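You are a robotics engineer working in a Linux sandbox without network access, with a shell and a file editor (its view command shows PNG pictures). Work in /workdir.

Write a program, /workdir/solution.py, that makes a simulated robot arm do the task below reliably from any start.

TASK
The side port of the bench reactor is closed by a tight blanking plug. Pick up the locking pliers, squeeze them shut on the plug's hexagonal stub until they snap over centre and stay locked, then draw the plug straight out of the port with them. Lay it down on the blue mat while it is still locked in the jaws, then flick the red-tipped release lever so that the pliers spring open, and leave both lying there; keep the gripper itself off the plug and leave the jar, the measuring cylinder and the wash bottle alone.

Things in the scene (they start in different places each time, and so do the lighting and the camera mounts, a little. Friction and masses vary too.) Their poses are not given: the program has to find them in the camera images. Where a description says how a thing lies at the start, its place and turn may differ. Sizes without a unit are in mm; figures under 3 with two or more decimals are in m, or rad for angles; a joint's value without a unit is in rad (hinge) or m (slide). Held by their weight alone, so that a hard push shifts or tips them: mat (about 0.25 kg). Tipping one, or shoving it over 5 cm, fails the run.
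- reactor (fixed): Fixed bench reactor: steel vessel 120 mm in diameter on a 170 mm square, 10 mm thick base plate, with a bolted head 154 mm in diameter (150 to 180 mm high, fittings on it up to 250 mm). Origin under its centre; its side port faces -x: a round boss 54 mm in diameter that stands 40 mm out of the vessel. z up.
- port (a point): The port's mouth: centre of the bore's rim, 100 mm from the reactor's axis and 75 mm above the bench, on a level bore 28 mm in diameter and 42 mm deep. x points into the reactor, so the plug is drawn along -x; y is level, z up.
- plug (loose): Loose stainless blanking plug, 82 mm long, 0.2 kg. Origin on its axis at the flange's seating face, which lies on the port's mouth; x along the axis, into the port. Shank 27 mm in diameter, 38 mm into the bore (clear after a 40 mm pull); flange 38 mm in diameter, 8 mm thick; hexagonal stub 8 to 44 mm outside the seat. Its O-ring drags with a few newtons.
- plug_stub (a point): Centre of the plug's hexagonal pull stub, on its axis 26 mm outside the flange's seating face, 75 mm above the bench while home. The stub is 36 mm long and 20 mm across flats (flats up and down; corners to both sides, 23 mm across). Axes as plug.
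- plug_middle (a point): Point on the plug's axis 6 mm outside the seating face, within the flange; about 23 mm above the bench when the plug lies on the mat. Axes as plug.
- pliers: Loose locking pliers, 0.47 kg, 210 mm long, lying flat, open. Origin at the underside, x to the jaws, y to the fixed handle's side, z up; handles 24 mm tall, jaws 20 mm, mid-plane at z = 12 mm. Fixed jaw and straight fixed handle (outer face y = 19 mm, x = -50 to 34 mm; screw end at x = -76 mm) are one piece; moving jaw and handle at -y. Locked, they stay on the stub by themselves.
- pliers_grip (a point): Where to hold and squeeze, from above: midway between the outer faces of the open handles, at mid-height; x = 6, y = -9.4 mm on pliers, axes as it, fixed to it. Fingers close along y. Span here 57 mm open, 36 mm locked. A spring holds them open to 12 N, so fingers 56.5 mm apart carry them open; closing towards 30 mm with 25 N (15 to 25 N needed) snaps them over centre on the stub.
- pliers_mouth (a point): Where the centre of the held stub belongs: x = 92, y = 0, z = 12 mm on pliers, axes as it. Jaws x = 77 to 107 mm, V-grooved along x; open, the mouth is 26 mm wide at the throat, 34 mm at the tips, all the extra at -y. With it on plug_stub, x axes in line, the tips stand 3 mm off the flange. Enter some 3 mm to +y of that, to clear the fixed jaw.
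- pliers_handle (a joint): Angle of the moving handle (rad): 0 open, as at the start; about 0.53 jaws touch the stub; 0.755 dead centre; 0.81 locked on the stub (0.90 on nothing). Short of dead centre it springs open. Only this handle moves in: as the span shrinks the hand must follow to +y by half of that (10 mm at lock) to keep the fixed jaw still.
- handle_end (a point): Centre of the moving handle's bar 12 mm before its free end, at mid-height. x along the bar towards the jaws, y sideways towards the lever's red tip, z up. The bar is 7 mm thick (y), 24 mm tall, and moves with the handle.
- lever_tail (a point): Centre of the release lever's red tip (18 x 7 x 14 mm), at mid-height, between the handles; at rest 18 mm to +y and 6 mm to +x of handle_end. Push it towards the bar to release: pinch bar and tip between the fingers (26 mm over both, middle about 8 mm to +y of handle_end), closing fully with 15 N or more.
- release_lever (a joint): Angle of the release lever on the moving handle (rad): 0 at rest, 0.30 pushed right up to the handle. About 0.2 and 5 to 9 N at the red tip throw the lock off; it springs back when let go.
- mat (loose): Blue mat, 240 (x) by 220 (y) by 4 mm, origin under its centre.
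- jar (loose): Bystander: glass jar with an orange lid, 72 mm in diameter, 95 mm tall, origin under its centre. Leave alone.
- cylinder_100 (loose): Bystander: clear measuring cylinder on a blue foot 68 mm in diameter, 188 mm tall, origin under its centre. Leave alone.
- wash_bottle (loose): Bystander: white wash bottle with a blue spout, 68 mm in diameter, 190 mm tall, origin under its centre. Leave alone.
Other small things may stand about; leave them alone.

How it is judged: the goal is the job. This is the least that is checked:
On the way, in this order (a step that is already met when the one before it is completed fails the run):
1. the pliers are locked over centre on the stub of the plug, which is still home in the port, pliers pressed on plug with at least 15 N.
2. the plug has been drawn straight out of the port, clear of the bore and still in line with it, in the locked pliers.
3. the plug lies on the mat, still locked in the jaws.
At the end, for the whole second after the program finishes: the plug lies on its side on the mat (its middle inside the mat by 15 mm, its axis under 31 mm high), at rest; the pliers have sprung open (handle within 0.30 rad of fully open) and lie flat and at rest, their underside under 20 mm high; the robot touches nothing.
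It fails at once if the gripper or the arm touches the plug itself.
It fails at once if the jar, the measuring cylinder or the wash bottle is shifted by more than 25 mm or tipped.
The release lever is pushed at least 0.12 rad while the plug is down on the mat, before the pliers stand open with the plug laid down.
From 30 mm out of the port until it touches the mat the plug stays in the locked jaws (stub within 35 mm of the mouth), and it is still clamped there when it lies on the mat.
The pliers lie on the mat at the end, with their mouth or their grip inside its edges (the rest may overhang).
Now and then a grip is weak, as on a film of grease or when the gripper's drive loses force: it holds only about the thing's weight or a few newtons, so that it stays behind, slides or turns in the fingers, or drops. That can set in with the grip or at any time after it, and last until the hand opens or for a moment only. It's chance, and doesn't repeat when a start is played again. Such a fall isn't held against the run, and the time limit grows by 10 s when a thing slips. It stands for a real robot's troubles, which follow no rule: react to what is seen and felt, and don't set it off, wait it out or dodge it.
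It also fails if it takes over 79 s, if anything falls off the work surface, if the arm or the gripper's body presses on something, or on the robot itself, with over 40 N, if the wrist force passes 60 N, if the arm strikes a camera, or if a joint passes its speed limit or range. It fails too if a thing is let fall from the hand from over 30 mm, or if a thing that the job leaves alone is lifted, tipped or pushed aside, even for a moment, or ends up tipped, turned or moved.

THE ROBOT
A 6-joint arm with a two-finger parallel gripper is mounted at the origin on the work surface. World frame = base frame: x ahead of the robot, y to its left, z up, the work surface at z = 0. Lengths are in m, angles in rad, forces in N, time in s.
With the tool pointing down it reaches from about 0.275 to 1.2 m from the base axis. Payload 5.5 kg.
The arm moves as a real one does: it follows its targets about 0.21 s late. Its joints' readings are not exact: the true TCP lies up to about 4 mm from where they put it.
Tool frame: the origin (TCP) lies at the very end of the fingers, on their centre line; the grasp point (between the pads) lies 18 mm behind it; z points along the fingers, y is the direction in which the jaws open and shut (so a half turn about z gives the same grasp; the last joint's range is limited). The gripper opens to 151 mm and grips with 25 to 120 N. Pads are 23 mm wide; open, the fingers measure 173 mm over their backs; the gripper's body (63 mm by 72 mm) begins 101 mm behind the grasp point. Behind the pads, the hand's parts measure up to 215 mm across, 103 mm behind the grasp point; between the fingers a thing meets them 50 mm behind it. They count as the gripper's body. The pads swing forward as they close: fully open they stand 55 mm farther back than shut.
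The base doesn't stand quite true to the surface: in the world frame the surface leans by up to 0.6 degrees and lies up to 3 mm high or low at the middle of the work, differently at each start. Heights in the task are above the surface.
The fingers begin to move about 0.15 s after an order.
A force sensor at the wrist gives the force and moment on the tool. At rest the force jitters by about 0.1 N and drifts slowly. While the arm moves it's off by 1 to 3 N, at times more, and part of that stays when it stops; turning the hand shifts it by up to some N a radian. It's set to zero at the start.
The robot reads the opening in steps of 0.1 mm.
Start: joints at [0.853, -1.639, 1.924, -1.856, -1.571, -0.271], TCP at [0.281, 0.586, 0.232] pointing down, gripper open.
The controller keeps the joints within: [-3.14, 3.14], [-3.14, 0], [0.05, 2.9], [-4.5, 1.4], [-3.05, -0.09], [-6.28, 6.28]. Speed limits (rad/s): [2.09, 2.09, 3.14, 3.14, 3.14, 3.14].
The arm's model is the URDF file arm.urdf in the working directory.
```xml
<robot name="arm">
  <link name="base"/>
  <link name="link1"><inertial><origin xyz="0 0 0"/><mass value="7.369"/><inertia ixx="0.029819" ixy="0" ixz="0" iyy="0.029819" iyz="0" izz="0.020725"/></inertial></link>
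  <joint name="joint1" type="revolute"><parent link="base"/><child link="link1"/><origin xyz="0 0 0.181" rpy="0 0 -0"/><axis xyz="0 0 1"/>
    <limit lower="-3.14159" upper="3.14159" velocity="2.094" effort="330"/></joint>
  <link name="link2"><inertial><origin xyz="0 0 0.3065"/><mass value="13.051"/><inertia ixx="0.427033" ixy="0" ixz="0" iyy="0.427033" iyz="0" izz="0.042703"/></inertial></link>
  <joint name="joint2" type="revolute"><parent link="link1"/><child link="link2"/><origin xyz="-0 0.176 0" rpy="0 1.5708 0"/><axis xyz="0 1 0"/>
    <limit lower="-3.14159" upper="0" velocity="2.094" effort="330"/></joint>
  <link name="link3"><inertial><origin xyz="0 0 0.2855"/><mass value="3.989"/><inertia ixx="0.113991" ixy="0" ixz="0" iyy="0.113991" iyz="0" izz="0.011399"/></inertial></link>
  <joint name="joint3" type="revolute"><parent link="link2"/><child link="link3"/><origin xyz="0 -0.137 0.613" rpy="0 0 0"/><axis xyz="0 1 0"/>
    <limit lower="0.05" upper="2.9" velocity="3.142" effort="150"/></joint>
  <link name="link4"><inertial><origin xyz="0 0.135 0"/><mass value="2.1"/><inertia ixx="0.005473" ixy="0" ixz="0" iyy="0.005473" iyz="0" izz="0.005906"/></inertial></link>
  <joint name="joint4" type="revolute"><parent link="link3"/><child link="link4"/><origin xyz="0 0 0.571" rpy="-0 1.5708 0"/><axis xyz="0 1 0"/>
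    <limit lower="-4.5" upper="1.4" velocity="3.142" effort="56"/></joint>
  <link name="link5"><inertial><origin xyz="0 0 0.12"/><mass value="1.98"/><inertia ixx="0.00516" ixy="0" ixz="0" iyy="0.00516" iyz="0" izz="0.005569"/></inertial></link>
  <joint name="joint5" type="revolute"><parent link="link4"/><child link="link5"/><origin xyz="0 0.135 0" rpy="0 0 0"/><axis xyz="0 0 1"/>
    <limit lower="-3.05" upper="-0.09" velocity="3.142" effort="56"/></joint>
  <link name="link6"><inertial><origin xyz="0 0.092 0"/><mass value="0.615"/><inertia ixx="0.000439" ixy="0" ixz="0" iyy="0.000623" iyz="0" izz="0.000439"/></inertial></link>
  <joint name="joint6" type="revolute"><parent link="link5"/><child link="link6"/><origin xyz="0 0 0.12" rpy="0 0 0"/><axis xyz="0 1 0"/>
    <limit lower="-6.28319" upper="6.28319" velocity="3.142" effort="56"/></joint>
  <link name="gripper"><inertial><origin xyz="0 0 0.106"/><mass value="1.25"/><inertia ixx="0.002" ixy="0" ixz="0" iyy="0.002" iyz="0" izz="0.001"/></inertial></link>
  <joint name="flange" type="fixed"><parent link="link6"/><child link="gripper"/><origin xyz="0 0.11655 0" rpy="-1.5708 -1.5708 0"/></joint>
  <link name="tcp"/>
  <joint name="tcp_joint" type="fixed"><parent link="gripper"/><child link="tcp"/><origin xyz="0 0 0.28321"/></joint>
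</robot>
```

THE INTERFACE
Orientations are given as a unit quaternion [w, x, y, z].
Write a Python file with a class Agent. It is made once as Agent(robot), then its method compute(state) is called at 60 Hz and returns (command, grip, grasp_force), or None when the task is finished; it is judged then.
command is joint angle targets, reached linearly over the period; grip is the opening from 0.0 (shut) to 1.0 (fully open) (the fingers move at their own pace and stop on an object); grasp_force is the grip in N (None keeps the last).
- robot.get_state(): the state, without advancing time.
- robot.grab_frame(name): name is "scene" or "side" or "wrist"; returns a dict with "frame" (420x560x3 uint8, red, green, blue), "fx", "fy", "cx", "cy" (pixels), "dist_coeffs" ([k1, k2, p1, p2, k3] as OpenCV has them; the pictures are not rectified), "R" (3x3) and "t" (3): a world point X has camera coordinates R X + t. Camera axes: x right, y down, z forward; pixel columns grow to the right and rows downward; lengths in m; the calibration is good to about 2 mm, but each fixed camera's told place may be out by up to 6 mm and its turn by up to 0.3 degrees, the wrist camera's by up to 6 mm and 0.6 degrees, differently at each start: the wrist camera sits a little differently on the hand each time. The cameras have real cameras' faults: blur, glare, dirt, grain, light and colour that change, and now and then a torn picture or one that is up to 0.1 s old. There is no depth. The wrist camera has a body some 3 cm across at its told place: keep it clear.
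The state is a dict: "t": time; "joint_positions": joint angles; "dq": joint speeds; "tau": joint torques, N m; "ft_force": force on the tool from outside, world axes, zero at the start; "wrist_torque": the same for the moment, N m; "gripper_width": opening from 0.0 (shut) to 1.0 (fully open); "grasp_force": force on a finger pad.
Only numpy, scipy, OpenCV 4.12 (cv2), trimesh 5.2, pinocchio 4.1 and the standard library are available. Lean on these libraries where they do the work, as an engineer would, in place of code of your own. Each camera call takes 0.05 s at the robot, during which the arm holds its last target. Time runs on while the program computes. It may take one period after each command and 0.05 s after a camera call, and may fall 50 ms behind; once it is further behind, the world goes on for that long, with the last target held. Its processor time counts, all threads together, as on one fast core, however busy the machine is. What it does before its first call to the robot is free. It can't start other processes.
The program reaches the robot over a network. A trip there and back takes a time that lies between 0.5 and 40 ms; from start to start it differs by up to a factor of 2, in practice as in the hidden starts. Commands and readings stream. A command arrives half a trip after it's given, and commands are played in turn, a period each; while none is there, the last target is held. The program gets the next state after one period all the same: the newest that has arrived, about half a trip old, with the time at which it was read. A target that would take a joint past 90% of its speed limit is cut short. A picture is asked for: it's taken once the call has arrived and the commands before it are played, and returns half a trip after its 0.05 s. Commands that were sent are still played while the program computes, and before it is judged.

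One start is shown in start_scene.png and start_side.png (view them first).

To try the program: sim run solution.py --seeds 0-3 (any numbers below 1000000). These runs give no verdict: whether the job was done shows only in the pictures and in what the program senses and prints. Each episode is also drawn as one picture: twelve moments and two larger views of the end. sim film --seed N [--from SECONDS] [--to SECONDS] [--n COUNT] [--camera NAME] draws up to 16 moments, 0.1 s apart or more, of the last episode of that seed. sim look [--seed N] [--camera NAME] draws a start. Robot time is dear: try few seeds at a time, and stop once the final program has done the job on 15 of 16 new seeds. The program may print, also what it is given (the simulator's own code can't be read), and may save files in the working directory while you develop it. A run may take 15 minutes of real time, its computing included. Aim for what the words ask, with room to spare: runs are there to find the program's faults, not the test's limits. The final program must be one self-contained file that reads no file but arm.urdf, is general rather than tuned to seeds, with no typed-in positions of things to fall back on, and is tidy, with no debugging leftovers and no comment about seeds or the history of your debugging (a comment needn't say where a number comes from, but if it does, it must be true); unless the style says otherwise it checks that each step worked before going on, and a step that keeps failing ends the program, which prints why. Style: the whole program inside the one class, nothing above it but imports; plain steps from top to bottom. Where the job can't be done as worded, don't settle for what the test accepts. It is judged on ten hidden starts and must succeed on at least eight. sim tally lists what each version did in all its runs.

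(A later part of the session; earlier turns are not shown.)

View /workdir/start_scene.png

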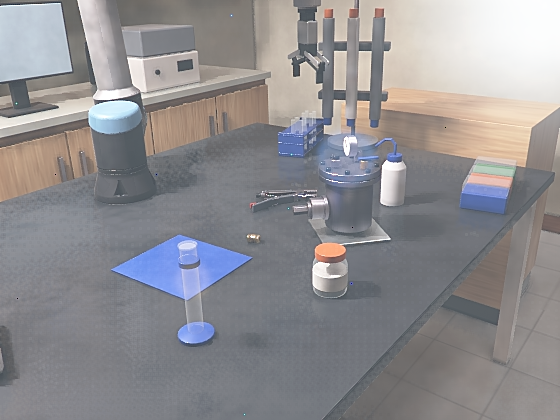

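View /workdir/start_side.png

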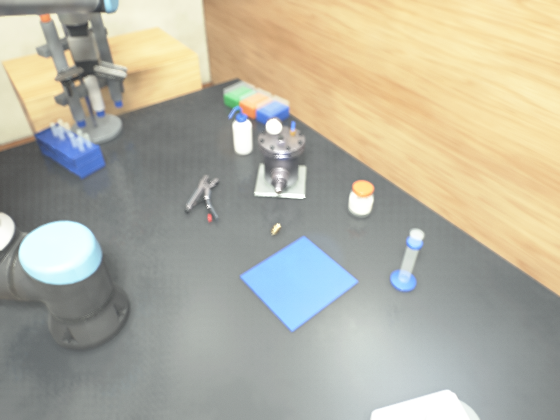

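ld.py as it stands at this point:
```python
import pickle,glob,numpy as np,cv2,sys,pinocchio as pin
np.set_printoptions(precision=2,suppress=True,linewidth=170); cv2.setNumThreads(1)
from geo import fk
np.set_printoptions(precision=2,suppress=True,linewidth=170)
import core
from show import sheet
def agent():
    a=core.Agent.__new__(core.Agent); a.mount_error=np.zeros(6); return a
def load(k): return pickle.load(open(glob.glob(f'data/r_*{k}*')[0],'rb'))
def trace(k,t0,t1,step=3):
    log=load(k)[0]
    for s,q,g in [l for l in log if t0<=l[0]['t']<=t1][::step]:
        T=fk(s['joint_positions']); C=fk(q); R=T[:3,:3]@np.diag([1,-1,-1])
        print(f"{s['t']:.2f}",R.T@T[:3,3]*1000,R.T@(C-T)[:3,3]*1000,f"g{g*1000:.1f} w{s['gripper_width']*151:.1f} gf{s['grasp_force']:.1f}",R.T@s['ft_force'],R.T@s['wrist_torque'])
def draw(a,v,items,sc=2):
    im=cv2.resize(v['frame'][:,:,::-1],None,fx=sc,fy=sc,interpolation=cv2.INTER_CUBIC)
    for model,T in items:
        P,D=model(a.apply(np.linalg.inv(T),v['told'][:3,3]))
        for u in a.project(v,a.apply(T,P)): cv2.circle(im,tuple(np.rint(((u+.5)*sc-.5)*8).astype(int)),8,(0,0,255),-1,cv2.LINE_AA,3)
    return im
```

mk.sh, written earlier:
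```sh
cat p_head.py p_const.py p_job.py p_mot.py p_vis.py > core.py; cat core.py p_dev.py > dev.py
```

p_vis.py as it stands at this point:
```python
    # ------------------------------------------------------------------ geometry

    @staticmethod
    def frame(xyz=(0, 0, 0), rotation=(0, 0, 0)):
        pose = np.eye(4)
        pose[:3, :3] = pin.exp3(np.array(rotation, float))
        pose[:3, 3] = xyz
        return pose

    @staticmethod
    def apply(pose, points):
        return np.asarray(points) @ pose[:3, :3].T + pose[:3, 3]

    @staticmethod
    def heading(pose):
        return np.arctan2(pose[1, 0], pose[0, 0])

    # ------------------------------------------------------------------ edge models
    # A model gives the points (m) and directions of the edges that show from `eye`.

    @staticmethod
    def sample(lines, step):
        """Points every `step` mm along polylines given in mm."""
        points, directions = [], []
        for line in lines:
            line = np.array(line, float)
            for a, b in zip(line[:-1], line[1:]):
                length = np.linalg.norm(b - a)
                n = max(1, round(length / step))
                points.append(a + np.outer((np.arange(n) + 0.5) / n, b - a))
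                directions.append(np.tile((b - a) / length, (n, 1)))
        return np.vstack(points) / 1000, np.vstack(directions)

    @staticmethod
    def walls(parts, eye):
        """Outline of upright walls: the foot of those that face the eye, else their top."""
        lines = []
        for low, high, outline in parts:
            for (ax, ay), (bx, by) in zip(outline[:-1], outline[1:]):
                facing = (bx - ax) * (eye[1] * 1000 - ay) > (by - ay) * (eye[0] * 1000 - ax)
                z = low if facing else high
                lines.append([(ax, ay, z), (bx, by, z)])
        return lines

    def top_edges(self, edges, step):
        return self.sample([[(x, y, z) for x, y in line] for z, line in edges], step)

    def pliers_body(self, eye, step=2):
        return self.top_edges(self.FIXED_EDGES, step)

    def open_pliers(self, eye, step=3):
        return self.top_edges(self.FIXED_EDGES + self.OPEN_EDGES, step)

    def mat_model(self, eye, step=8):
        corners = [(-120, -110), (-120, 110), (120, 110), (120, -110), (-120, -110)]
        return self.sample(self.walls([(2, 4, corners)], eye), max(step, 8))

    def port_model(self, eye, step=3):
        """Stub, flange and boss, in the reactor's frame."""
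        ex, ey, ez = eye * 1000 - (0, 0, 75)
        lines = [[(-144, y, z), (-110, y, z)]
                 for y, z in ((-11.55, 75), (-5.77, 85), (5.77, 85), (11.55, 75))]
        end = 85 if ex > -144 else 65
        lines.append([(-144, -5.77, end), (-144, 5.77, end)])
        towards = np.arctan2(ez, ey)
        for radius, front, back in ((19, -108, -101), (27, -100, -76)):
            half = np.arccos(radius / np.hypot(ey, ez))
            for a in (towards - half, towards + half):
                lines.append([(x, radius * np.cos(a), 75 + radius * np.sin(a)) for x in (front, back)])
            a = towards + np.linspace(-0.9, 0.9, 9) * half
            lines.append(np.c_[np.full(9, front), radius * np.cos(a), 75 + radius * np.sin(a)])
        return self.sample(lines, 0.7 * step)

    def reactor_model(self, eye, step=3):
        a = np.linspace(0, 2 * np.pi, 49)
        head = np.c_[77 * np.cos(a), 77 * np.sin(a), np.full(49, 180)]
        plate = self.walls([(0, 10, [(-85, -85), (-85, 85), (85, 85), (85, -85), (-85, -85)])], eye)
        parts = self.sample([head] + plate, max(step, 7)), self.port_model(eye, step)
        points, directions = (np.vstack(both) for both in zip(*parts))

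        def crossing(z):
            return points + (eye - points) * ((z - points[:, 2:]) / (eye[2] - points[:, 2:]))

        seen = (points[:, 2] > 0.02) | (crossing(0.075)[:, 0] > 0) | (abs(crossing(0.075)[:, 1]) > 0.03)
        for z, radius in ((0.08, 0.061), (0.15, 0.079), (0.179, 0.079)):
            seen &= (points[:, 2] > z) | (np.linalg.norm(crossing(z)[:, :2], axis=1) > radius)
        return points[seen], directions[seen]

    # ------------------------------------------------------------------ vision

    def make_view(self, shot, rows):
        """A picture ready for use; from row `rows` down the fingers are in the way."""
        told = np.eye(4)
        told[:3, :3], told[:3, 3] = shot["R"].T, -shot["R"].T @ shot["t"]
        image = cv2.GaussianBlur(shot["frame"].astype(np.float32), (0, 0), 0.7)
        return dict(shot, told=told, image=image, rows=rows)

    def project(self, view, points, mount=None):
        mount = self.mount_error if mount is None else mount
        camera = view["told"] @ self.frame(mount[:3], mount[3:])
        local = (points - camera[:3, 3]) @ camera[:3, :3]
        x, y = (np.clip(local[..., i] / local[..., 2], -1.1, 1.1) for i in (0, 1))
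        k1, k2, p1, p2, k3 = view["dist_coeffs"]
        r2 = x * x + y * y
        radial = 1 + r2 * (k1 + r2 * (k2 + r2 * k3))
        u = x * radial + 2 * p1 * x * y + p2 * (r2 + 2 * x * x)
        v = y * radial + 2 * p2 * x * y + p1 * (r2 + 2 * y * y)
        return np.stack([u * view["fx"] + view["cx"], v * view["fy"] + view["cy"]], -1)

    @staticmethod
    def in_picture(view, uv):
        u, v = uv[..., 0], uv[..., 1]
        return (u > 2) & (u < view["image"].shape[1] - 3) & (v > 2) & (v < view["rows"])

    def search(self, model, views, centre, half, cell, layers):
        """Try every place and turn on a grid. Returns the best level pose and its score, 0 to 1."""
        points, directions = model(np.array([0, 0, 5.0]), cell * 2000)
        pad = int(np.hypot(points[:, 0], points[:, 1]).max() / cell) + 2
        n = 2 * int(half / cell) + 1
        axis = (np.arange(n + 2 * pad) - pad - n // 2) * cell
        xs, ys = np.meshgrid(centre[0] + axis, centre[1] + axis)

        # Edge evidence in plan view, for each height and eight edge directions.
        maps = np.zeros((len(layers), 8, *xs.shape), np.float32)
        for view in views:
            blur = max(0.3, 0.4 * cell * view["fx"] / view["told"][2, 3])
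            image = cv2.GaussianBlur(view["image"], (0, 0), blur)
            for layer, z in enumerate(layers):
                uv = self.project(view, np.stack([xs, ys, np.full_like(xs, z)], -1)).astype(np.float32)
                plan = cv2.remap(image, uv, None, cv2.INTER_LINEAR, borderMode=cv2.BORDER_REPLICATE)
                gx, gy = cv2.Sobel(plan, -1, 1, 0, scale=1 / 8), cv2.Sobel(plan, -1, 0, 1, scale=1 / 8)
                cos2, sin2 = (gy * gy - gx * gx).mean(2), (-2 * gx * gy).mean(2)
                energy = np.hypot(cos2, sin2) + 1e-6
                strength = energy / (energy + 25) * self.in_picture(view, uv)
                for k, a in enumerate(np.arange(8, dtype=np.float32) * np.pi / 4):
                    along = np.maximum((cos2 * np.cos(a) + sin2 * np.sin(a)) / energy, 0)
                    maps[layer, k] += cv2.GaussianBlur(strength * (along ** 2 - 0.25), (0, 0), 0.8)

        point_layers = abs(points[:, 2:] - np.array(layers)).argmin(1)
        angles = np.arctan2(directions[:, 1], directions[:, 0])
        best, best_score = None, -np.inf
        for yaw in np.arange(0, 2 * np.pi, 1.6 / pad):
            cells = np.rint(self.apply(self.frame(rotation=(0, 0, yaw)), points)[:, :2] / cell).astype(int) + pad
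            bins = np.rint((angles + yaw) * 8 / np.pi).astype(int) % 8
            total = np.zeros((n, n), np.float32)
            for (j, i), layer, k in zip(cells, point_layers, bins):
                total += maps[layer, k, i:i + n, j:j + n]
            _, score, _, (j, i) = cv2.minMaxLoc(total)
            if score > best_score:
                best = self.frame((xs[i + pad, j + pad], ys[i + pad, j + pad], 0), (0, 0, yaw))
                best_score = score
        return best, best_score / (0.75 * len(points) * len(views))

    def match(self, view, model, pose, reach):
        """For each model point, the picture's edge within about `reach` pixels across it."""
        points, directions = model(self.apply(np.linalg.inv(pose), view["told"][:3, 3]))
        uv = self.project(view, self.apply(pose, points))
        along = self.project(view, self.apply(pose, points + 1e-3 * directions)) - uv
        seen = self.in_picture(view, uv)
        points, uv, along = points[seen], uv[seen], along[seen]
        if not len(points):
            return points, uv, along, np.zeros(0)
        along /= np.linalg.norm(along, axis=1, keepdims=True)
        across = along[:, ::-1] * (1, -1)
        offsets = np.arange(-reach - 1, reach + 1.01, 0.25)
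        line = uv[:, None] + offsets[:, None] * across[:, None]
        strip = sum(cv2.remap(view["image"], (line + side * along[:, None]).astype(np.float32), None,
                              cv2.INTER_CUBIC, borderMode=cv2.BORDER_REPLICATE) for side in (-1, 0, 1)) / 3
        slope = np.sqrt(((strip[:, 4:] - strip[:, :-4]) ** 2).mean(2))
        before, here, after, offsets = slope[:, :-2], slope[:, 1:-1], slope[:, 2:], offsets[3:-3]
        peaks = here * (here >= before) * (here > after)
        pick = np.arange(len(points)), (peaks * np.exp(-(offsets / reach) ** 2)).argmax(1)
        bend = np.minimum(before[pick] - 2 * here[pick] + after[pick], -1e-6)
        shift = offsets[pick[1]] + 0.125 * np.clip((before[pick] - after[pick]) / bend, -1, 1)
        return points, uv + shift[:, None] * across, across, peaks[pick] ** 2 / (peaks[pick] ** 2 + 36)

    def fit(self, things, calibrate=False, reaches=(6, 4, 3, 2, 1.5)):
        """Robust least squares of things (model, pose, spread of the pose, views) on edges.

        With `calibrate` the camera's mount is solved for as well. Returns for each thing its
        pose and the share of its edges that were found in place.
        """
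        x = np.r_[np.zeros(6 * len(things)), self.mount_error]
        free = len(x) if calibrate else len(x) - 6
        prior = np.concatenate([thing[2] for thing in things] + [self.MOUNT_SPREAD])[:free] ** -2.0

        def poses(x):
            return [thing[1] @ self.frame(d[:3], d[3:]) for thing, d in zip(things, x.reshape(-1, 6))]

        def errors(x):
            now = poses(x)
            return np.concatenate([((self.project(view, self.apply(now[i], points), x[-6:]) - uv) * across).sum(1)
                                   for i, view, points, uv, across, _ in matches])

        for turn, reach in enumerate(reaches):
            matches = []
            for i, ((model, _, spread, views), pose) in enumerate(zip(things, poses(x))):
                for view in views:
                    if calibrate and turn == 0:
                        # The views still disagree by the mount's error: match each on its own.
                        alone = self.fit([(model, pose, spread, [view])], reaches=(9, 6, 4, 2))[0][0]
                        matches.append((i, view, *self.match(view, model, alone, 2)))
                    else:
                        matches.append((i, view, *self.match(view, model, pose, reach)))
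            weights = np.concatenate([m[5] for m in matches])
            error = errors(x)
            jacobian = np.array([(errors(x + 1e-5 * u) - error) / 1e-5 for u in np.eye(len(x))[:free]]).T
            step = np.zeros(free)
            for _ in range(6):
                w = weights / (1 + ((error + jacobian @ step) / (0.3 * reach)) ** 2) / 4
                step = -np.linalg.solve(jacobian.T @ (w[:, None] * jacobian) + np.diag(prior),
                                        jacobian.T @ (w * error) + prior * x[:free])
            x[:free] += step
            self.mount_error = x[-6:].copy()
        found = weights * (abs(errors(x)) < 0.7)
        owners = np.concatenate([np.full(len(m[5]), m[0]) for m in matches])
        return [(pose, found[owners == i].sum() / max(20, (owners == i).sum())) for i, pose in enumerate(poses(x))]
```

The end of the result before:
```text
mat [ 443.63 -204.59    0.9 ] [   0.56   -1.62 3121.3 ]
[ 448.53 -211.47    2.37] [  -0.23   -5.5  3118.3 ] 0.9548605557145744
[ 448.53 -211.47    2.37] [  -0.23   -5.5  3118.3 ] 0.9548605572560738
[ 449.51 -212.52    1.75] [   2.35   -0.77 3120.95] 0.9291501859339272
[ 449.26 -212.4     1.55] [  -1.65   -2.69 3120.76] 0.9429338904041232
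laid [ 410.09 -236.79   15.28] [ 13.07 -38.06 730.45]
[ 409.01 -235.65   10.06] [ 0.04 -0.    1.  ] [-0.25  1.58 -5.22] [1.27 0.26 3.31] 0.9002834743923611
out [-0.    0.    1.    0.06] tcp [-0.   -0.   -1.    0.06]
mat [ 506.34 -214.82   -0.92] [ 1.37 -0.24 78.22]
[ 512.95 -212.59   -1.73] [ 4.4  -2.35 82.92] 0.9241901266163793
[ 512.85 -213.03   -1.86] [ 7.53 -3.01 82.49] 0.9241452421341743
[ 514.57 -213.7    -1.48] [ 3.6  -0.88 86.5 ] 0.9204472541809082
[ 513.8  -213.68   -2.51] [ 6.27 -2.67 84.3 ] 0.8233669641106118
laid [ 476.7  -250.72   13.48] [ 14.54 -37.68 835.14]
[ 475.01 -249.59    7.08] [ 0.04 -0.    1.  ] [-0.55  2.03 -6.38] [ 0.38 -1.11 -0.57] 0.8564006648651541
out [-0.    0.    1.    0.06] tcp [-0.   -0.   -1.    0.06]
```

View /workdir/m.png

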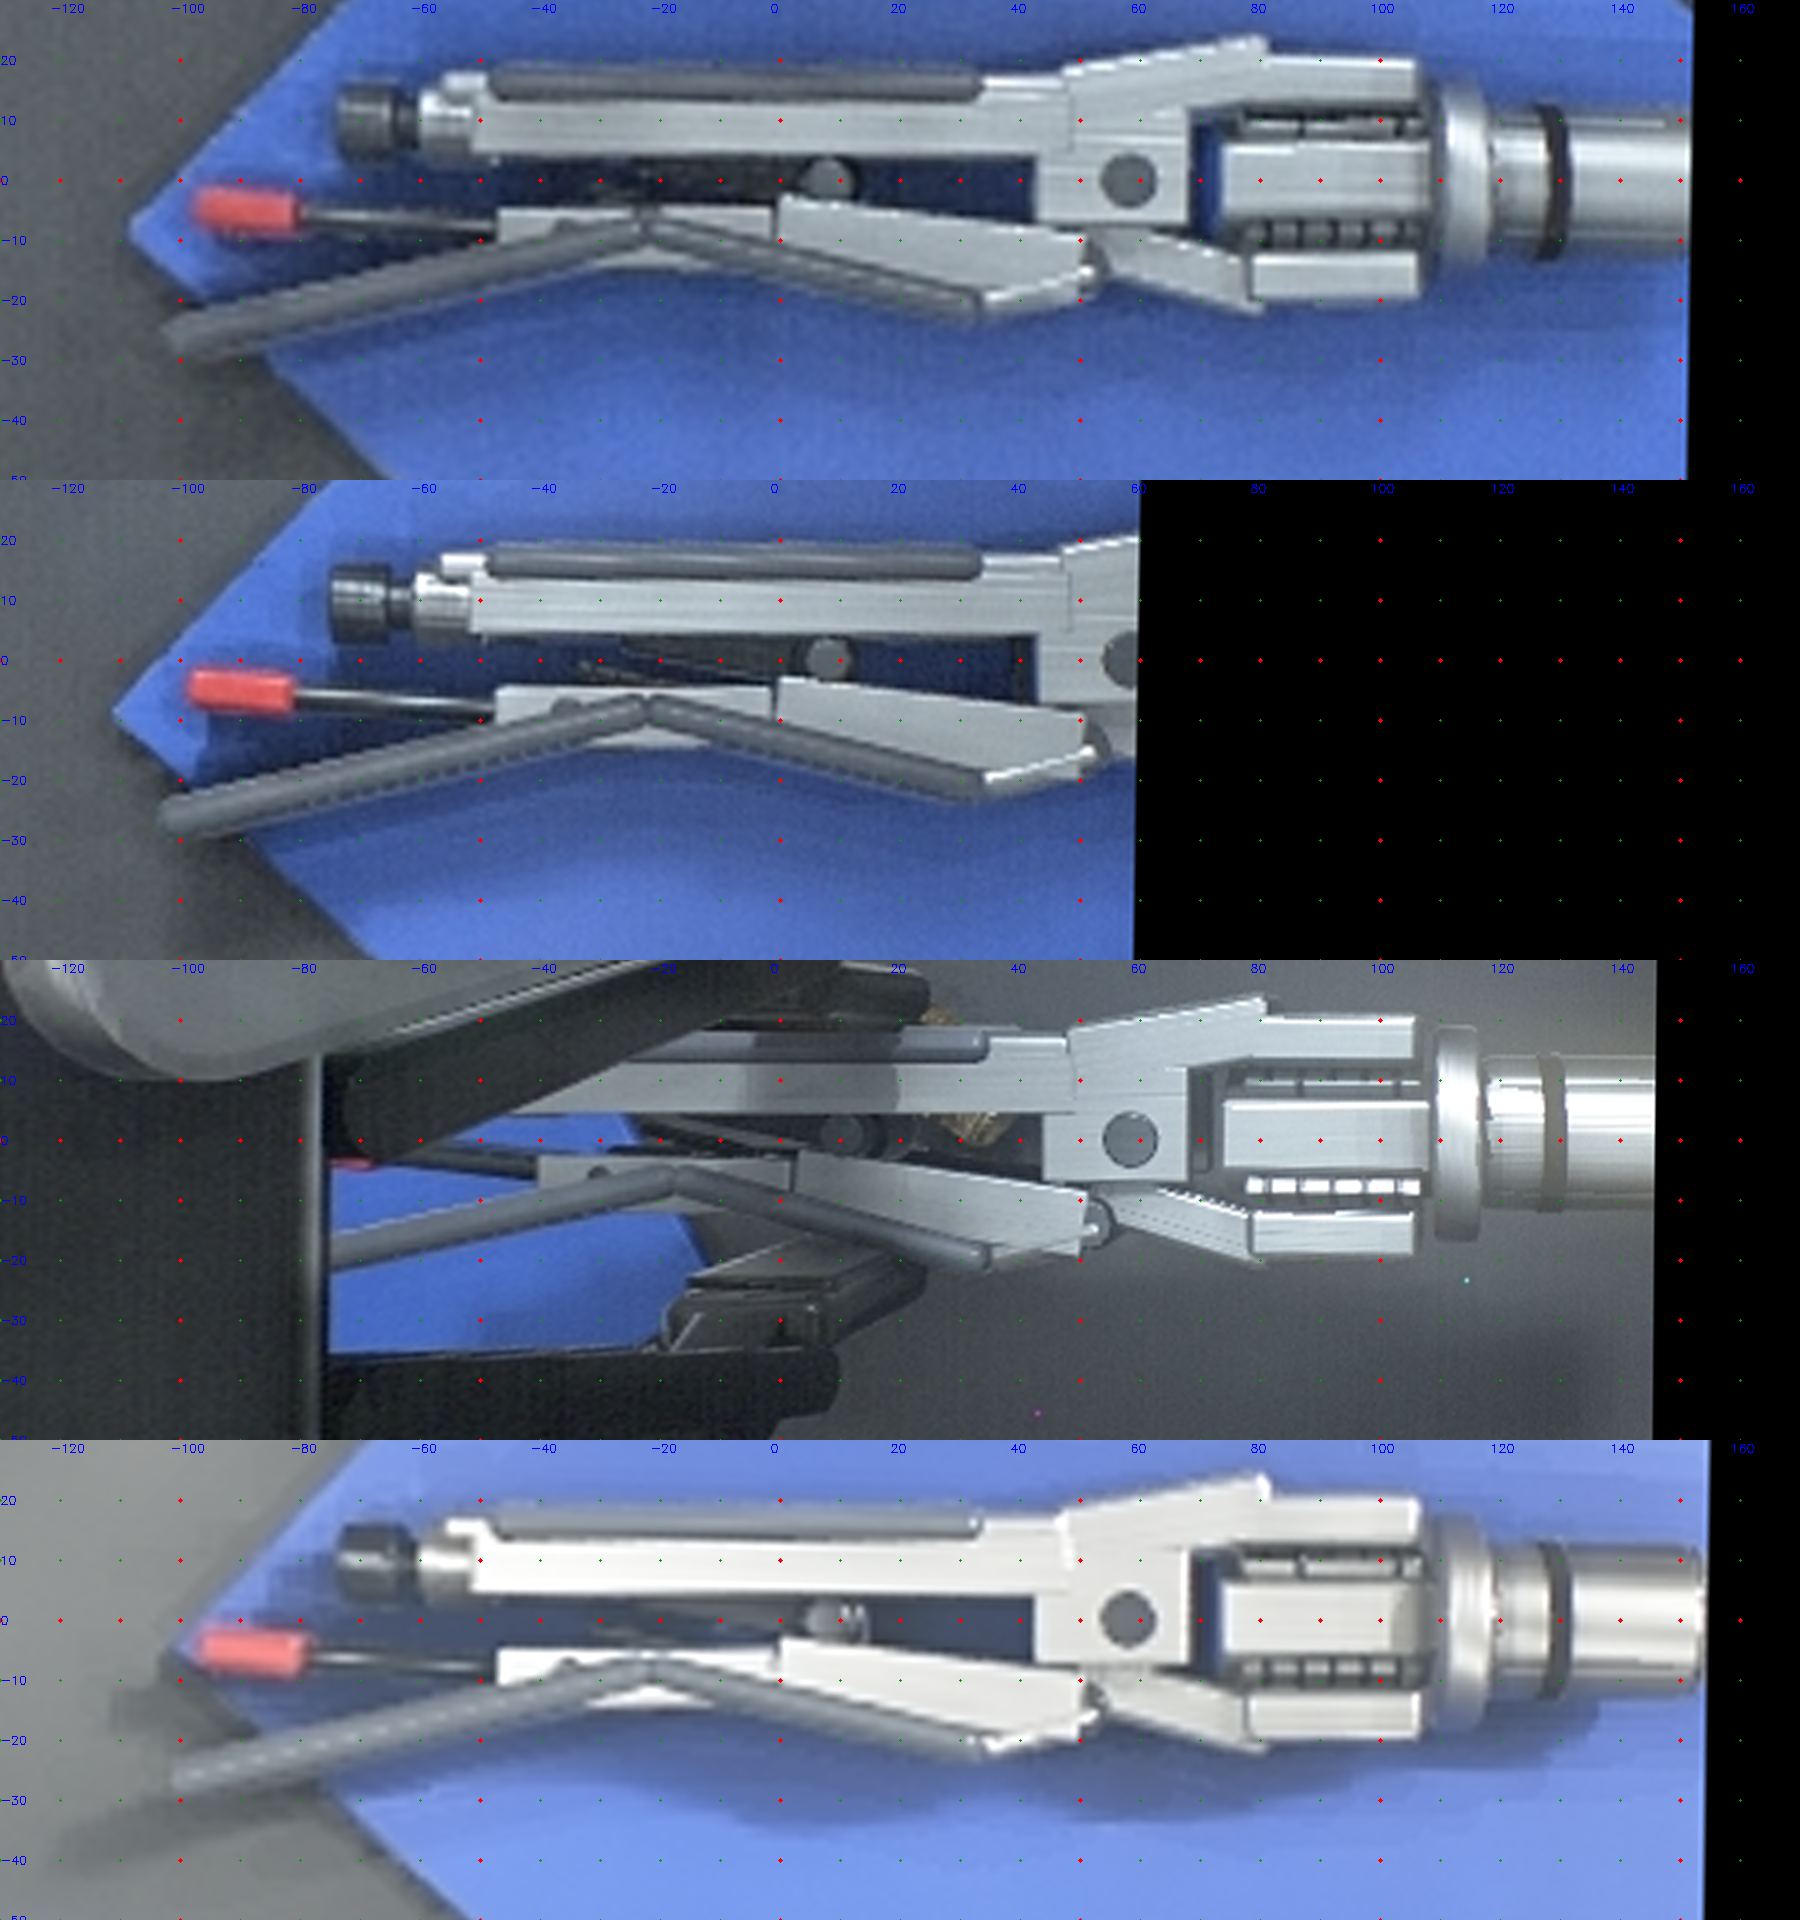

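```bash
cd /workdir; cat > t6.py <<'E'
from ld import *
for k in ('935','549'):
    log,pics,notes=load(k); a=agent(); N={n[1]:n[2] for n in notes}; P,R,a.mount_error=N['fine']
    for i in range(10,len(pics)-2):
        v=a.make_view(pics[i][2],300); T=fk(pics[i][3]['joint_positions'])
        P0=P if i<12 else T@X
        if i==len(pics)-4: P0=P0@a.frame((0,-.0105,-.003))
        (Q,q),=a.fit([(a.pliers_body,P0,np.array([.01,.01,.01,.01,.06,.03]),[v])],reaches=(6,4,3,2,1.5,1.5))
        X=np.linalg.inv(T)@Q; H=np.diag([1,-1,-1,1.])@X
        print(k,pics[i][0],H[:3,3]*1000,pin.log3(H[:3,:3])*57.3,round(q,2),'mouth',a.apply(H,[.092,0,.012])*1000,'in reactor',a.apply(np.linalg.inv(N['pre'][1])@Q,[.092,0,.012])*1e3)
trace('549',23.8,26,3)
E
python3 t6.py; sim film --seed 2 --from 23.6 --to 27 --n 8 --camera scene
```

```text
935 10 t=13.7 [ -6.44   9.43 -40.47] [ 0.02  0.21 -0.03] 0.85 mouth [ 85.6    9.38 -28.8 ] in reactor [ 11.69 219.74  13.89]
935 11 t=16.3 [-6.48  9.97  0.73] [ 0.06 -0.19  0.01] 0.82 mouth [85.48  9.97 13.03] in reactor [ 11.57 220.04  13.87]
935 12 t=17.7 [-6.33 10.   -1.07] [ 0.06 -0.69  0.05] 0.79 mouth [85.51 10.07 12.03] in reactor [ 10.89 220.95  75.13]
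935 13 t=20.8 [-6.28  9.94 -1.15] [ 0.07 -0.89  0.11] 0.77 mouth [85.52 10.09 12.27] in reactor [-164.58    2.53   73.17]
935 14 t=23.2 [-6.11  9.98 -1.46] [ 0.08 -1.36  0.08] 0.79 mouth [85.58 10.09 12.72] in reactor [-127.58    2.25   73.67]
935 15 t=27.6 [-6.79  0.04 -8.78] [ 0.08 -2.12  0.4 ] 0.69 mouth [84.71  0.67  6.61] in reactor [-128.04    0.01   72.02]
935 16 t=31.0 [-6.22 -0.02 -9.87] [ 0.07 -3.01  0.93] 0.73 mouth [85.01  1.45  6.94] in reactor [-198.02    1.41   71.54]
549 10 t=13.9 [ -6.09   9.48 -40.82] [ 0.02 -0.31 -0.22] 0.89 mouth [ 85.84   9.12 -28.31] in reactor [ 34.16 249.79  14.62]
549 11 t=16.4 [-6.81 10.33  0.32] [0.04 0.55 0.02] 0.72 mouth [85.3  10.35 11.44] in reactor [ 33.69 250.48  12.53]
549 12 t=17.7 [-6.87 10.2  -0.44] [0.03 0.66 0.04] 0.77 mouth [85.26 10.27 10.5 ] in reactor [ 32.99 250.87  73.82]
549 13 t=21.0 [-7.52 10.21 -2.82] [0.02 0.73 0.1 ] 0.67 mouth [84.63 10.37  8.  ] in reactor [-166.31    2.61   68.91]
549 14 t=23.4 [-7.14 10.2  -2.32] [0.02 0.35 0.1 ] 0.73 mouth [84.93 10.36  9.11] in reactor [-128.67    2.24   70.03]
549 15 t=27.8 [-7.93  0.47 -9.72] [0.02 0.17 0.25] 0.64 mouth [84.1   0.87  2.01] in reactor [-128.98    0.11   67.37]
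549 16 t=31.2 [ -8.1    0.21 -12.76] [ 0.02 -0.02  0.72] 0.6 mouth [83.89  1.37 -0.72] in reactor [-199.71    1.04   63.9 ]
23.81 [ 426.   -299.28   61.62] [0.33 0.17 0.87] g54.7 w57.4 gf13.0 [-0.9  -0.1  -4.32] [0.02 0.01 0.  ]
23.86 [ 426.03 -299.18   61.71] [0.31 0.18 0.89] g54.1 w56.7 gf13.1 [-0.55 -0.19 -4.32] [0.02 0.01 0.  ]
23.91 [ 426.04 -299.07   61.82] [0.29 0.19 0.9 ] g53.5 w56.1 gf12.3 [-0.69  0.01 -4.31] [0.03 0.01 0.01]
23.96 [ 426.06 -298.96   61.91] [0.27 0.2  0.9 ] g52.9 w55.5 gf11.2 [-0.57 -0.08 -4.48] [ 0.03  0.01 -0.  ]
24.01 [ 426.06 -298.84   62.03] [0.27 0.27 0.89] g52.3 w54.9 gf9.9 [-0.47 -0.1  -4.65] [ 0.01  0.03 -0.01]
24.06 [ 426.06 -298.75   62.13] [0.27 0.48 0.89] g51.7 w54.3 gf8.8 [-0.61 -0.56 -4.26] [-0.19  0.09 -0.05]
24.11 [ 426.09 -298.69   62.23] [0.24 0.72 0.84] g51.1 w53.6 gf8.0 [-0.39 -0.87 -3.94] [-0.31  0.13 -0.06]
24.16 [ 426.09 -298.58   62.33] [0.24 0.9  0.82] g50.5 w53.0 gf7.3 [-0.63 -1.24 -4.01] [-0.44  0.18 -0.09]
24.21 [ 426.11 -298.43   62.43] [0.23 1.06 0.78] g49.9 w52.4 gf6.7 [-0.67 -1.74 -3.69] [-0.56  0.19 -0.11]
24.26 [ 426.14 -298.25   62.53] [0.22 1.18 0.74] g49.3 w51.8 gf6.1 [-0.27 -1.92 -4.16] [-0.64  0.06 -0.14]
24.31 [ 426.12 -298.01   62.64] [0.23 1.24 0.74] g48.7 w51.2 gf5.7 [-0.68 -1.99 -4.39] [-0.6   0.13 -0.14]
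24.36 [ 426.1  -297.72   62.75] [0.23 1.23 0.74] g48.1 w50.5 gf5.3 [-0.55 -1.28 -4.24] [-0.46  0.1  -0.14]
24.41 [ 426.11 -297.42   62.85] [0.24 1.24 0.75] g47.5 w50.0 gf5.9 [-1.51 -2.02 -4.24] [-0.64  0.4  -0.16]
24.46 [ 426.05 -297.18   62.98] [0.29 1.3  0.73] g46.9 w49.4 gf7.1 [-2.05 -2.77 -3.98] [-0.89  0.66 -0.22]
24.51 [ 426.01 -296.94   63.09] [0.33 1.35 0.73] g46.3 w48.8 gf8.2 [-2.84 -3.29 -4.1 ] [-1.07  0.93 -0.27]
24.56 [ 425.97 -296.69   63.22] [0.39 1.42 0.7 ] g45.7 w48.3 gf9.2 [-3.45 -3.73 -3.66] [-1.16  1.21 -0.31]
24.61 [ 425.94 -296.43   63.33] [0.43 1.46 0.68] g45.1 w47.7 gf11.0 [-3.93 -4.6  -3.85] [-1.61  1.44 -0.44]
24.66 [ 425.96 -296.26   63.4 ] [0.44 1.59 0.63] g44.5 w47.2 gf13.9 [-4.27 -6.04 -3.77] [-2.1   1.56 -0.56]
24.71 [ 425.96 -296.06   63.5 ] [0.45 1.67 0.57] g43.9 w46.7 gf15.5 [-5.1  -6.71 -4.34] [-2.38  1.71 -0.67]
24.76 [ 425.97 -295.83   63.6 ] [0.47 1.73 0.53] g43.3 w46.1 gf16.1 [-4.93 -7.1  -4.44] [-2.64  1.84 -0.77]
24.81 [ 425.92 -295.59   63.71] [0.53 1.78 0.53] g42.7 w45.4 gf16.0 [-5.7  -7.07 -4.21] [-2.67  2.21 -0.81]
24.86 [ 425.81 -295.29   63.86] [0.62 1.74 0.56] g42.1 w44.8 gf15.0 [-7.4  -6.8  -3.76] [-2.5   2.75 -0.78]
24.91 [ 425.65 -294.94   64.05] [0.77 1.68 0.61] g41.5 w44.2 gf13.0 [-8.75 -6.   -3.25] [-2.26  3.43 -0.7 ]
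24.96 [ 425.53 -294.55   64.19] [0.85 1.55 0.72] g40.9 w43.5 gf9.5 [-8.02 -4.19 -3.37] [-1.52  3.12 -0.51]
25.01 [ 425.55 -294.09   64.25] [0.79 1.34 0.79] g40.3 w42.7 gf3.5 [-6.02 -0.59 -2.93] [-0.3   2.35 -0.11]
25.06 [ 425.98 -293.78   64.11] [0.34 1.23 0.69] g39.7 w42.1 gf0.0 [-0.2  -0.01 -0.25] [ 0.01 -0.06 -0.01]
25.11 [ 426.19 -293.53   64.11] [0.12 1.23 0.6 ] g39.1 w41.5 gf0.0 [-0.19 -0.32 -0.46] [-0.02 -0.   -0.  ]
25.16 [ 426.26 -293.41   64.18] [0.04 1.38 0.51] g38.5 w40.9 gf1.1 [-0.23  0.39 -0.6 ] [ 0.16  0.17 -0.01]
25.21 [ 426.27 -293.16   64.26] [0.04 1.43 0.48] g37.9 w40.4 gf5.0 [-0.35 -0.79 -0.8 ] [-0.25  0.15 -0.07]
25.26 [ 426.28 -292.94   64.35] [0.04 1.52 0.45] g37.3 w39.9 gf9.6 [-0.5  -1.84 -1.25] [-0.57  0.2  -0.13]
25.31 [ 426.28 -292.71   64.43] [0.04 1.59 0.42] g36.7 w39.4 gf14.7 [-0.62 -2.51 -1.67] [-0.94  0.26 -0.23]
25.36 [ 426.33 -292.52   64.51] [0.02 1.7  0.34] g36.1 w39.0 gf19.8 [-1.25 -3.45 -1.6 ] [-1.31  0.32 -0.33]
25.41 [ 426.33 -292.3    64.6 ] [0.03 1.52 0.23] g35.5 w38.5 gf25.0 [-1.19 -4.17 -1.67] [-1.68  0.38 -0.42]
25.46 [ 426.35 -292.09   64.67] [0.03 1.29 0.12] g34.9 w38.1 gf30.2 [-1.59 -5.12 -1.71] [-2.04  0.47 -0.52]
25.51 [ 426.37 -291.91   64.76] [ 0.04  1.12 -0.  ] g34.3 w37.6 gf35.3 [-1.91 -5.8  -1.43] [-2.29  0.57 -0.59]
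25.56 [ 426.37 -291.77   64.82] [ 0.05  0.96 -0.08] g33.7 w37.1 gf40.4 [-2.   -6.67 -1.52] [-2.52  0.63 -0.66]
25.61 [ 426.4  -291.7    64.86] [ 0.04  0.86 -0.15] g33.1 w37.1 gf41.2 [-1.84 -6.72 -1.71] [-2.62  0.61 -0.7 ]
25.66 [ 426.41 -291.62   64.89] [ 0.04  0.76 -0.17] g32.5 w37.1 gf41.2 [-1.78 -7.   -1.73] [-2.68  0.6  -0.71]
25.71 [ 426.4  -291.59   64.92] [ 0.05  0.69 -0.19] g31.9 w37.1 gf41.2 [-1.86 -7.02 -1.88] [-2.69  0.59 -0.72]
25.76 [ 426.4  -291.57   64.94] [ 0.06  0.65 -0.19] g31.3 w37.1 gf41.3 [-1.7  -7.17 -2.11] [-2.7   0.58 -0.71]
25.81 [ 426.41 -291.59   64.96] [ 0.05  0.62 -0.22] g30.7 w37.1 gf41.3 [-1.66 -6.81 -2.05] [-2.64  0.56 -0.71]
25.86 [ 426.4  -291.58   64.97] [ 0.06  0.59 -0.21] g30.1 w37.1 gf41.3 [-1.64 -6.94 -2.17] [-2.62  0.55 -0.7 ]
25.91 [ 426.4  -291.62   65.  ] [ 0.06  0.58 -0.22] g30.0 w37.1 gf41.3 [-1.69 -6.8  -2.17] [-2.59  0.58 -0.7 ]
25.96 [ 426.39 -291.63   65.01] [ 0.07  0.55 -0.2 ] g30.0 w37.1 gf41.3 [-1.7  -6.76 -2.07] [-2.58  0.58 -0.7 ]
picture: /workdir/pics/part_0_2.png
```

View /workdir/pics/part_0_2.png

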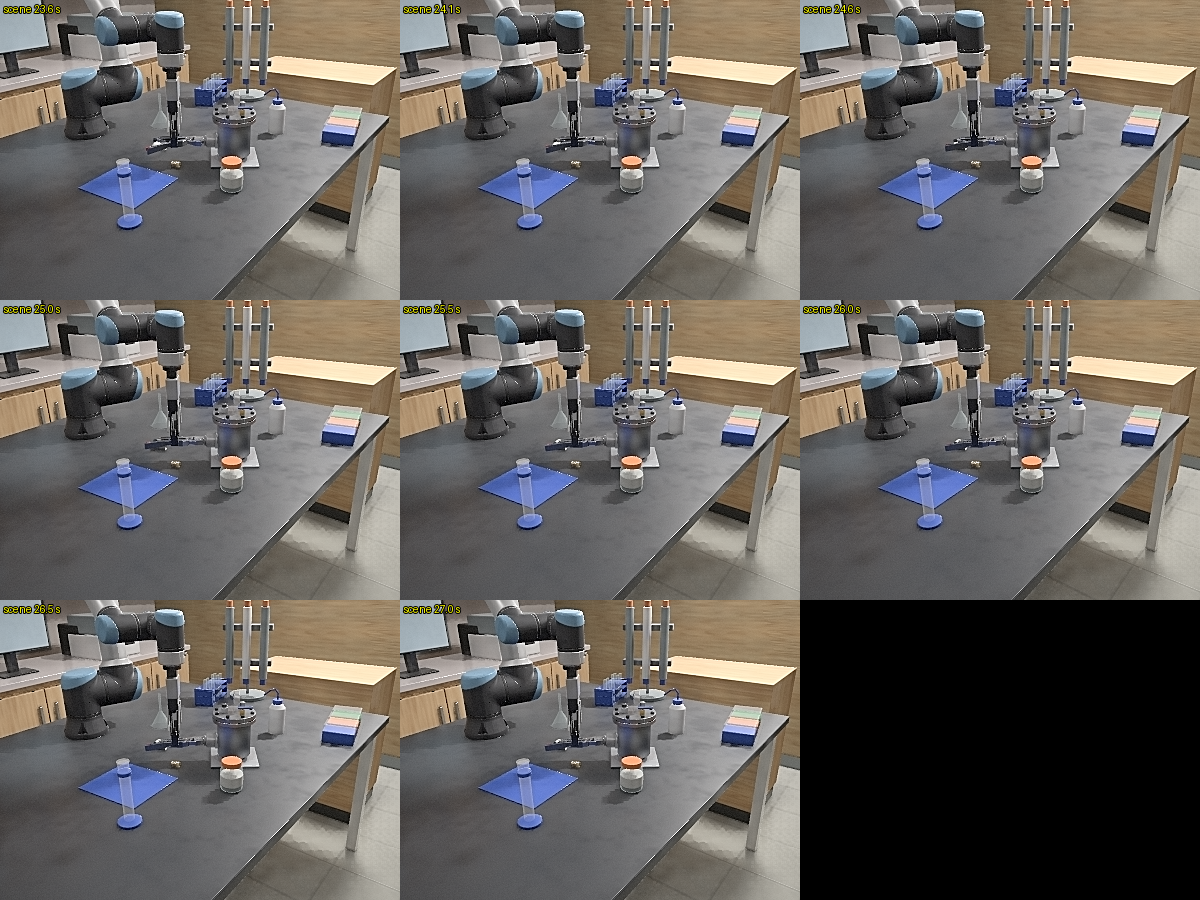

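```bash
cd /workdir; python3 - <<'E'
v=open('p_vis.py').read()
v=v.replace('''        """For each model point, the picture's edge within about `reach` pixels across it."""''','''        """For each model point, the picture's edge within about `reach` pixels across it.

        Returns the points, the edge pixels, their normals towards the brighter side, and weights.
        """''')
v=v.replace('''        slope = np.sqrt(((strip[:, 4:] - strip[:, :-4]) ** 2).mean(2))
''','''        rise = strip[:, 4:] - strip[:, :-4]
        slope = np.sqrt((rise ** 2).mean(2))
''')
v=v.replace('''        return points, uv + shift[:, None] * across, across, peaks[pick] ** 2 / (peaks[pick] ** 2 + 36)''','''        brighter = across * np.sign(rise[:, 1:-1][pick].sum(1))[:, None]
        return points, uv + shift[:, None] * across, brighter, peaks[pick] ** 2 / (peaks[pick] ** 2 + 36)''')
a=v.index('        x = np.r_[np.zeros(6 * len(things))'); b=v.index('        for turn, reach')
v=v[:a]+'''        # Unknowns: how far bright areas bloom (pixels), each pose's change, the mount's error.
        x = np.r_[np.zeros(1 + 6 * len(things)), self.mount_error]
        free = len(x) if calibrate else len(x) - 6
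        prior = np.concatenate([[0.5]] + [thing[2] for thing in things] + [self.MOUNT_SPREAD])[:free] ** -2.0

        def poses(x):
            return [thing[1] @ self.frame(d[:3], d[3:]) for thing, d in zip(things, x[1:].reshape(-1, 6))]

        def errors(x):
            now = poses(x)
            return np.concatenate([((self.project(view, self.apply(now[i], points), x[-6:]) - uv) * normals).sum(1)
                                   for i, view, points, uv, normals, _ in matches]) - x[0]

'''+v[b:]
open('p_vis.py','w').write(v)
E
sh mk.sh; cat > t6.py <<'E'
from ld import *
for k in ('935','549','852','778','718','749'):
    log,pics,notes=load(k); a=agent(); N={n[1]:n[2] for n in notes}; P,R,_=N['fine']; V=[a.make_view(p[2],p[1]) for p in pics]
    (P,q1),(R,q2)=a.fit([(a.open_pliers,P,a.LYING,V[3:5]+V[8:10]),(a.reactor_model,R,a.LYING,V[3:8])],True,(12,3,2,1.5))
    print(k,round(q1,2),round(q2,2),P[:3,3]*1e3,a.apply(R,a.STUB)*1e3,a.mount_error*1e3)
    g=11 if k in('935','549') else 12
    X=np.linalg.inv(fk(pics[g][3]['joint_positions']))@P
    for i in range(g,17 if g==11 else 15):
        T=fk(pics[i][3]['joint_positions']); P0=T@X
        if i>=15: P0=P0@a.frame((0,-.0105,-.003))
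        out=''
        for rows in (215,290):
          (Q,q),=a.fit([(a.pliers_body,P0,np.array([.01,.01,.01,.01,.1,.03]),[dict(V[i],rows=rows)])],reaches=(6,4,3,2,1.5,1.5))
          D=np.linalg.inv(P0)@Q
          out+=f"   | {D[:3,3]*1000} {pin.log3(D[:3,:3])*57.3} q{q:.2f} mouth {(a.apply(D,a.MOUTH)-a.MOUTH)*1000}"
        print(pics[i][0],out)
E
python3 t6.py
```

```text
935 0.92 0.73 [504.95 245.39   2.34] [646.19 101.84  74.71] [ 4.94 -1.38 -0.75  4.46  2.34  2.43]
11 t=16.3    | [ 0.12 -0.03 -1.2 ] [ 0.01 -0.96  0.19] q0.94 mouth [-0.09  0.27  0.35]   | [-0.21  0.05 -0.41] [ 0.01 -0.21  0.13] q0.88 mouth [-0.25  0.25 -0.07]
12 t=17.7    | [-0.05 -0.06 -1.38] [ 0.01 -0.5   0.25] q0.89 mouth [-0.15  0.35 -0.59]   | [ 0.    0.08 -1.79] [ 0.   -0.72  0.16] q0.84 mouth [-0.15  0.33 -0.64]
13 t=20.8    | [-0.24 -0.09 -1.25] [ 0.01 -0.18  0.3 ] q0.86 mouth [-0.28  0.39 -0.96]   | [-0.35  0.03 -1.06] [0.01 0.03 0.21] q0.81 mouth [-0.34  0.37 -1.11]
14 t=23.2    | [-0.09 -0.06 -1.48] [ 0.01 -0.64  0.26] q0.89 mouth [-0.23  0.36 -0.46]   | [-0.15  0.07 -1.28] [ 0.01 -0.47  0.18] q0.82 mouth [-0.26  0.35 -0.52]
15 t=27.6    | [ 0.5   1.1  -1.55] [ 0.01 -1.91  0.27] q0.84 mouth [0.05 1.53 1.5 ]   | [-0.27  0.89 -2.59] [ 0.   -1.09  0.39] q0.74 mouth [-0.51  1.52 -0.84]
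16 t=31.0    | [ 0.64  1.16 -1.55] [ 0.01 -1.75  0.67] q0.85 mouth [0.22 2.23 1.27]   | [-0.19  0.9  -2.16] [ 0.01 -0.77  0.83] q0.74 mouth [-0.37  2.23 -0.93]
549 0.93 0.67 [498.38 302.41   3.84] [585.22  70.57  75.4 ] [ 0.32 -3.67 -3.9   0.86 -2.86 -5.6 ]
11 t=16.4    | [-0.1   0.26  0.95] [-0.01  0.57  0.15] q0.97 mouth [0.02 0.51 0.04]   | [-0.29  0.54  1.  ] [-0.01  0.94 -0.04] q0.83 mouth [-0.11  0.47 -0.51]
12 t=17.7    | [-0.07  0.16  0.31] [-0.01  0.57  0.17] q0.97 mouth [ 0.04  0.44 -0.6 ]   | [-0.08  0.39 -0.16] [-0.01  0.43 -0.  ] q0.86 mouth [ 0.01  0.39 -0.85]
13 t=21.0    | [ 0.04  0.2  -0.59] [-0.01 -0.02  0.19] q0.94 mouth [ 0.04  0.5  -0.56]   | [ 0.07  0.48 -0.86] [-0.01 -0.17 -0.01] q0.78 mouth [ 0.04  0.46 -0.6 ]
14 t=23.4    | [ 0.15  0.19 -0.57] [-0.01 -0.18  0.2 ] q0.95 mouth [ 0.11  0.51 -0.29]   | [ 0.17  0.46 -1.14] [-0.01 -0.41  0.  ] q0.84 mouth [ 0.09  0.47 -0.49]
15 t=27.8    | [-1.05  0.7  -5.93] [-0.   -0.05  0.56] q0.88 mouth [-1.06  1.59 -5.85]   | [-1.19  1.38 -5.01] [-0.    0.35  0.11] q0.72 mouth [-1.12  1.55 -5.57]
16 t=31.2    | [-1.15  0.85 -6.13] [0.   0.64 0.87] q0.86 mouth [-1.03  2.25 -7.16]   | [-1.24  1.3  -5.22] [0.   0.96 0.58] q0.74 mouth [-1.05  2.24 -6.76]
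852 0.93 0.73 [504.85 245.39   1.74] [646.14 101.87  74.4 ] [ 4.81 -1.36 -0.36  4.5   2.5   2.53]
12 t=19.6    | [ 0.09 -0.75 -1.15] [ 0.01 -0.49  0.39] q0.93 mouth [-0.01 -0.12 -0.37]   | [-0.2  -0.77 -0.96] [0.01 0.07 0.41] q0.85 mouth [-0.18 -0.11 -1.08]
13 t=21.0    | [-0.05 -0.94 -1.29] [ 0.  -0.2  0.4] q0.91 mouth [-0.09 -0.3  -0.96]   | [-0.08 -0.97 -1.32] [ 0.01 -0.15  0.42] q0.83 mouth [-0.12 -0.29 -1.08]
14 t=21.9    | [-0.05 -0.94 -1.34] [ 0.   -0.18  0.4 ] q0.91 mouth [-0.09 -0.3  -1.05]   | [-0.08 -0.98 -1.35] [ 0.01 -0.14  0.43] q0.83 mouth [-0.12 -0.3  -1.13]
778 0.94 0.67 [498.32 302.43   3.52] [585.25  70.61  75.32] [ 0.32 -3.7  -3.78  0.86 -2.85 -5.64]
12 t=20.0    | [ 0.28 -0.31 -0.2 ] [-0.01  0.27  0.38] q0.95 mouth [ 0.34  0.3  -0.64]   | [ 0.25 -0.02 -0.15] [-0.01  0.34  0.19] q0.86 mouth [ 0.32  0.29 -0.7 ]
13 t=21.3    | [ 0.34 -0.56 -0.12] [-0.01  0.3   0.5 ] q0.95 mouth [ 0.39  0.25 -0.61]   | [ 0.2  -0.15 -0.07] [-0.01  0.58  0.24] q0.85 mouth [ 0.31  0.24 -1.  ]
14 t=22.2    | [ 0.33 -0.55 -0.09] [-0.01  0.3   0.5 ] q0.95 mouth [ 0.39  0.26 -0.58]   | [ 0.2  -0.14 -0.04] [-0.01  0.57  0.24] q0.85 mouth [ 0.31  0.24 -0.95]
718 0.88 0.59 [505.55 247.78  -0.4 ] [610.37 -13.1   74.27] [ 0.47  0.39 -0.43  3.78  4.69  0.08]
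12 t=19.9    | [ 0.36 -1.07  1.87] [-0.    0.69  0.29] q0.97 mouth [ 0.5  -0.6   0.76]   | [ 0.26 -0.81  1.96] [-0.    0.93  0.12] q0.84 mouth [ 0.44 -0.61  0.46]
13 t=21.2    | [ 0.43 -1.22  1.09] [0.   0.68 0.33] q0.96 mouth [ 0.57 -0.69 -0.01]   | [ 0.23 -1.08  1.  ] [0.   1.03 0.23] q0.88 mouth [ 0.43 -0.71 -0.65]
14 t=22.1    | [ 0.43 -1.22  1.14] [0.   0.68 0.33] q0.96 mouth [ 0.56 -0.7   0.05]   | [ 0.23 -1.08  1.08] [0.   1.04 0.23] q0.88 mouth [ 0.43 -0.72 -0.6 ]
749 0.9 0.72 [542.56 273.82   3.56] [645.34  64.43  76.8 ] [ 0.78  3.19 -3.71  4.45  1.42  4.8 ]
12 t=19.5    | [ 1.44 -0.18  1.14] [ 0.01 -1.03  0.61] q0.87 mouth [1.2  0.8  2.79]   | [ 1.49 -0.28  0.95] [ 0.   -1.19  0.7 ] q0.78 mouth [1.21 0.84 2.87]
13 t=20.8    | [ 0.62 -0.45 -1.09] [ 0.01 -0.23  0.64] q0.93 mouth [ 0.56  0.57 -0.72]   | [ 0.52 -0.46 -1.57] [ 0.01 -0.22  0.65] q0.79 mouth [ 0.47  0.59 -1.22]
14 t=21.7    | [ 0.53 -0.47 -1.24] [ 0.01 -0.14  0.65] q0.94 mouth [ 0.49  0.56 -1.02]   | [ 0.49 -0.46 -1.46] [ 0.01 -0.14  0.64] q0.82 mouth [ 0.46  0.56 -1.24]
```

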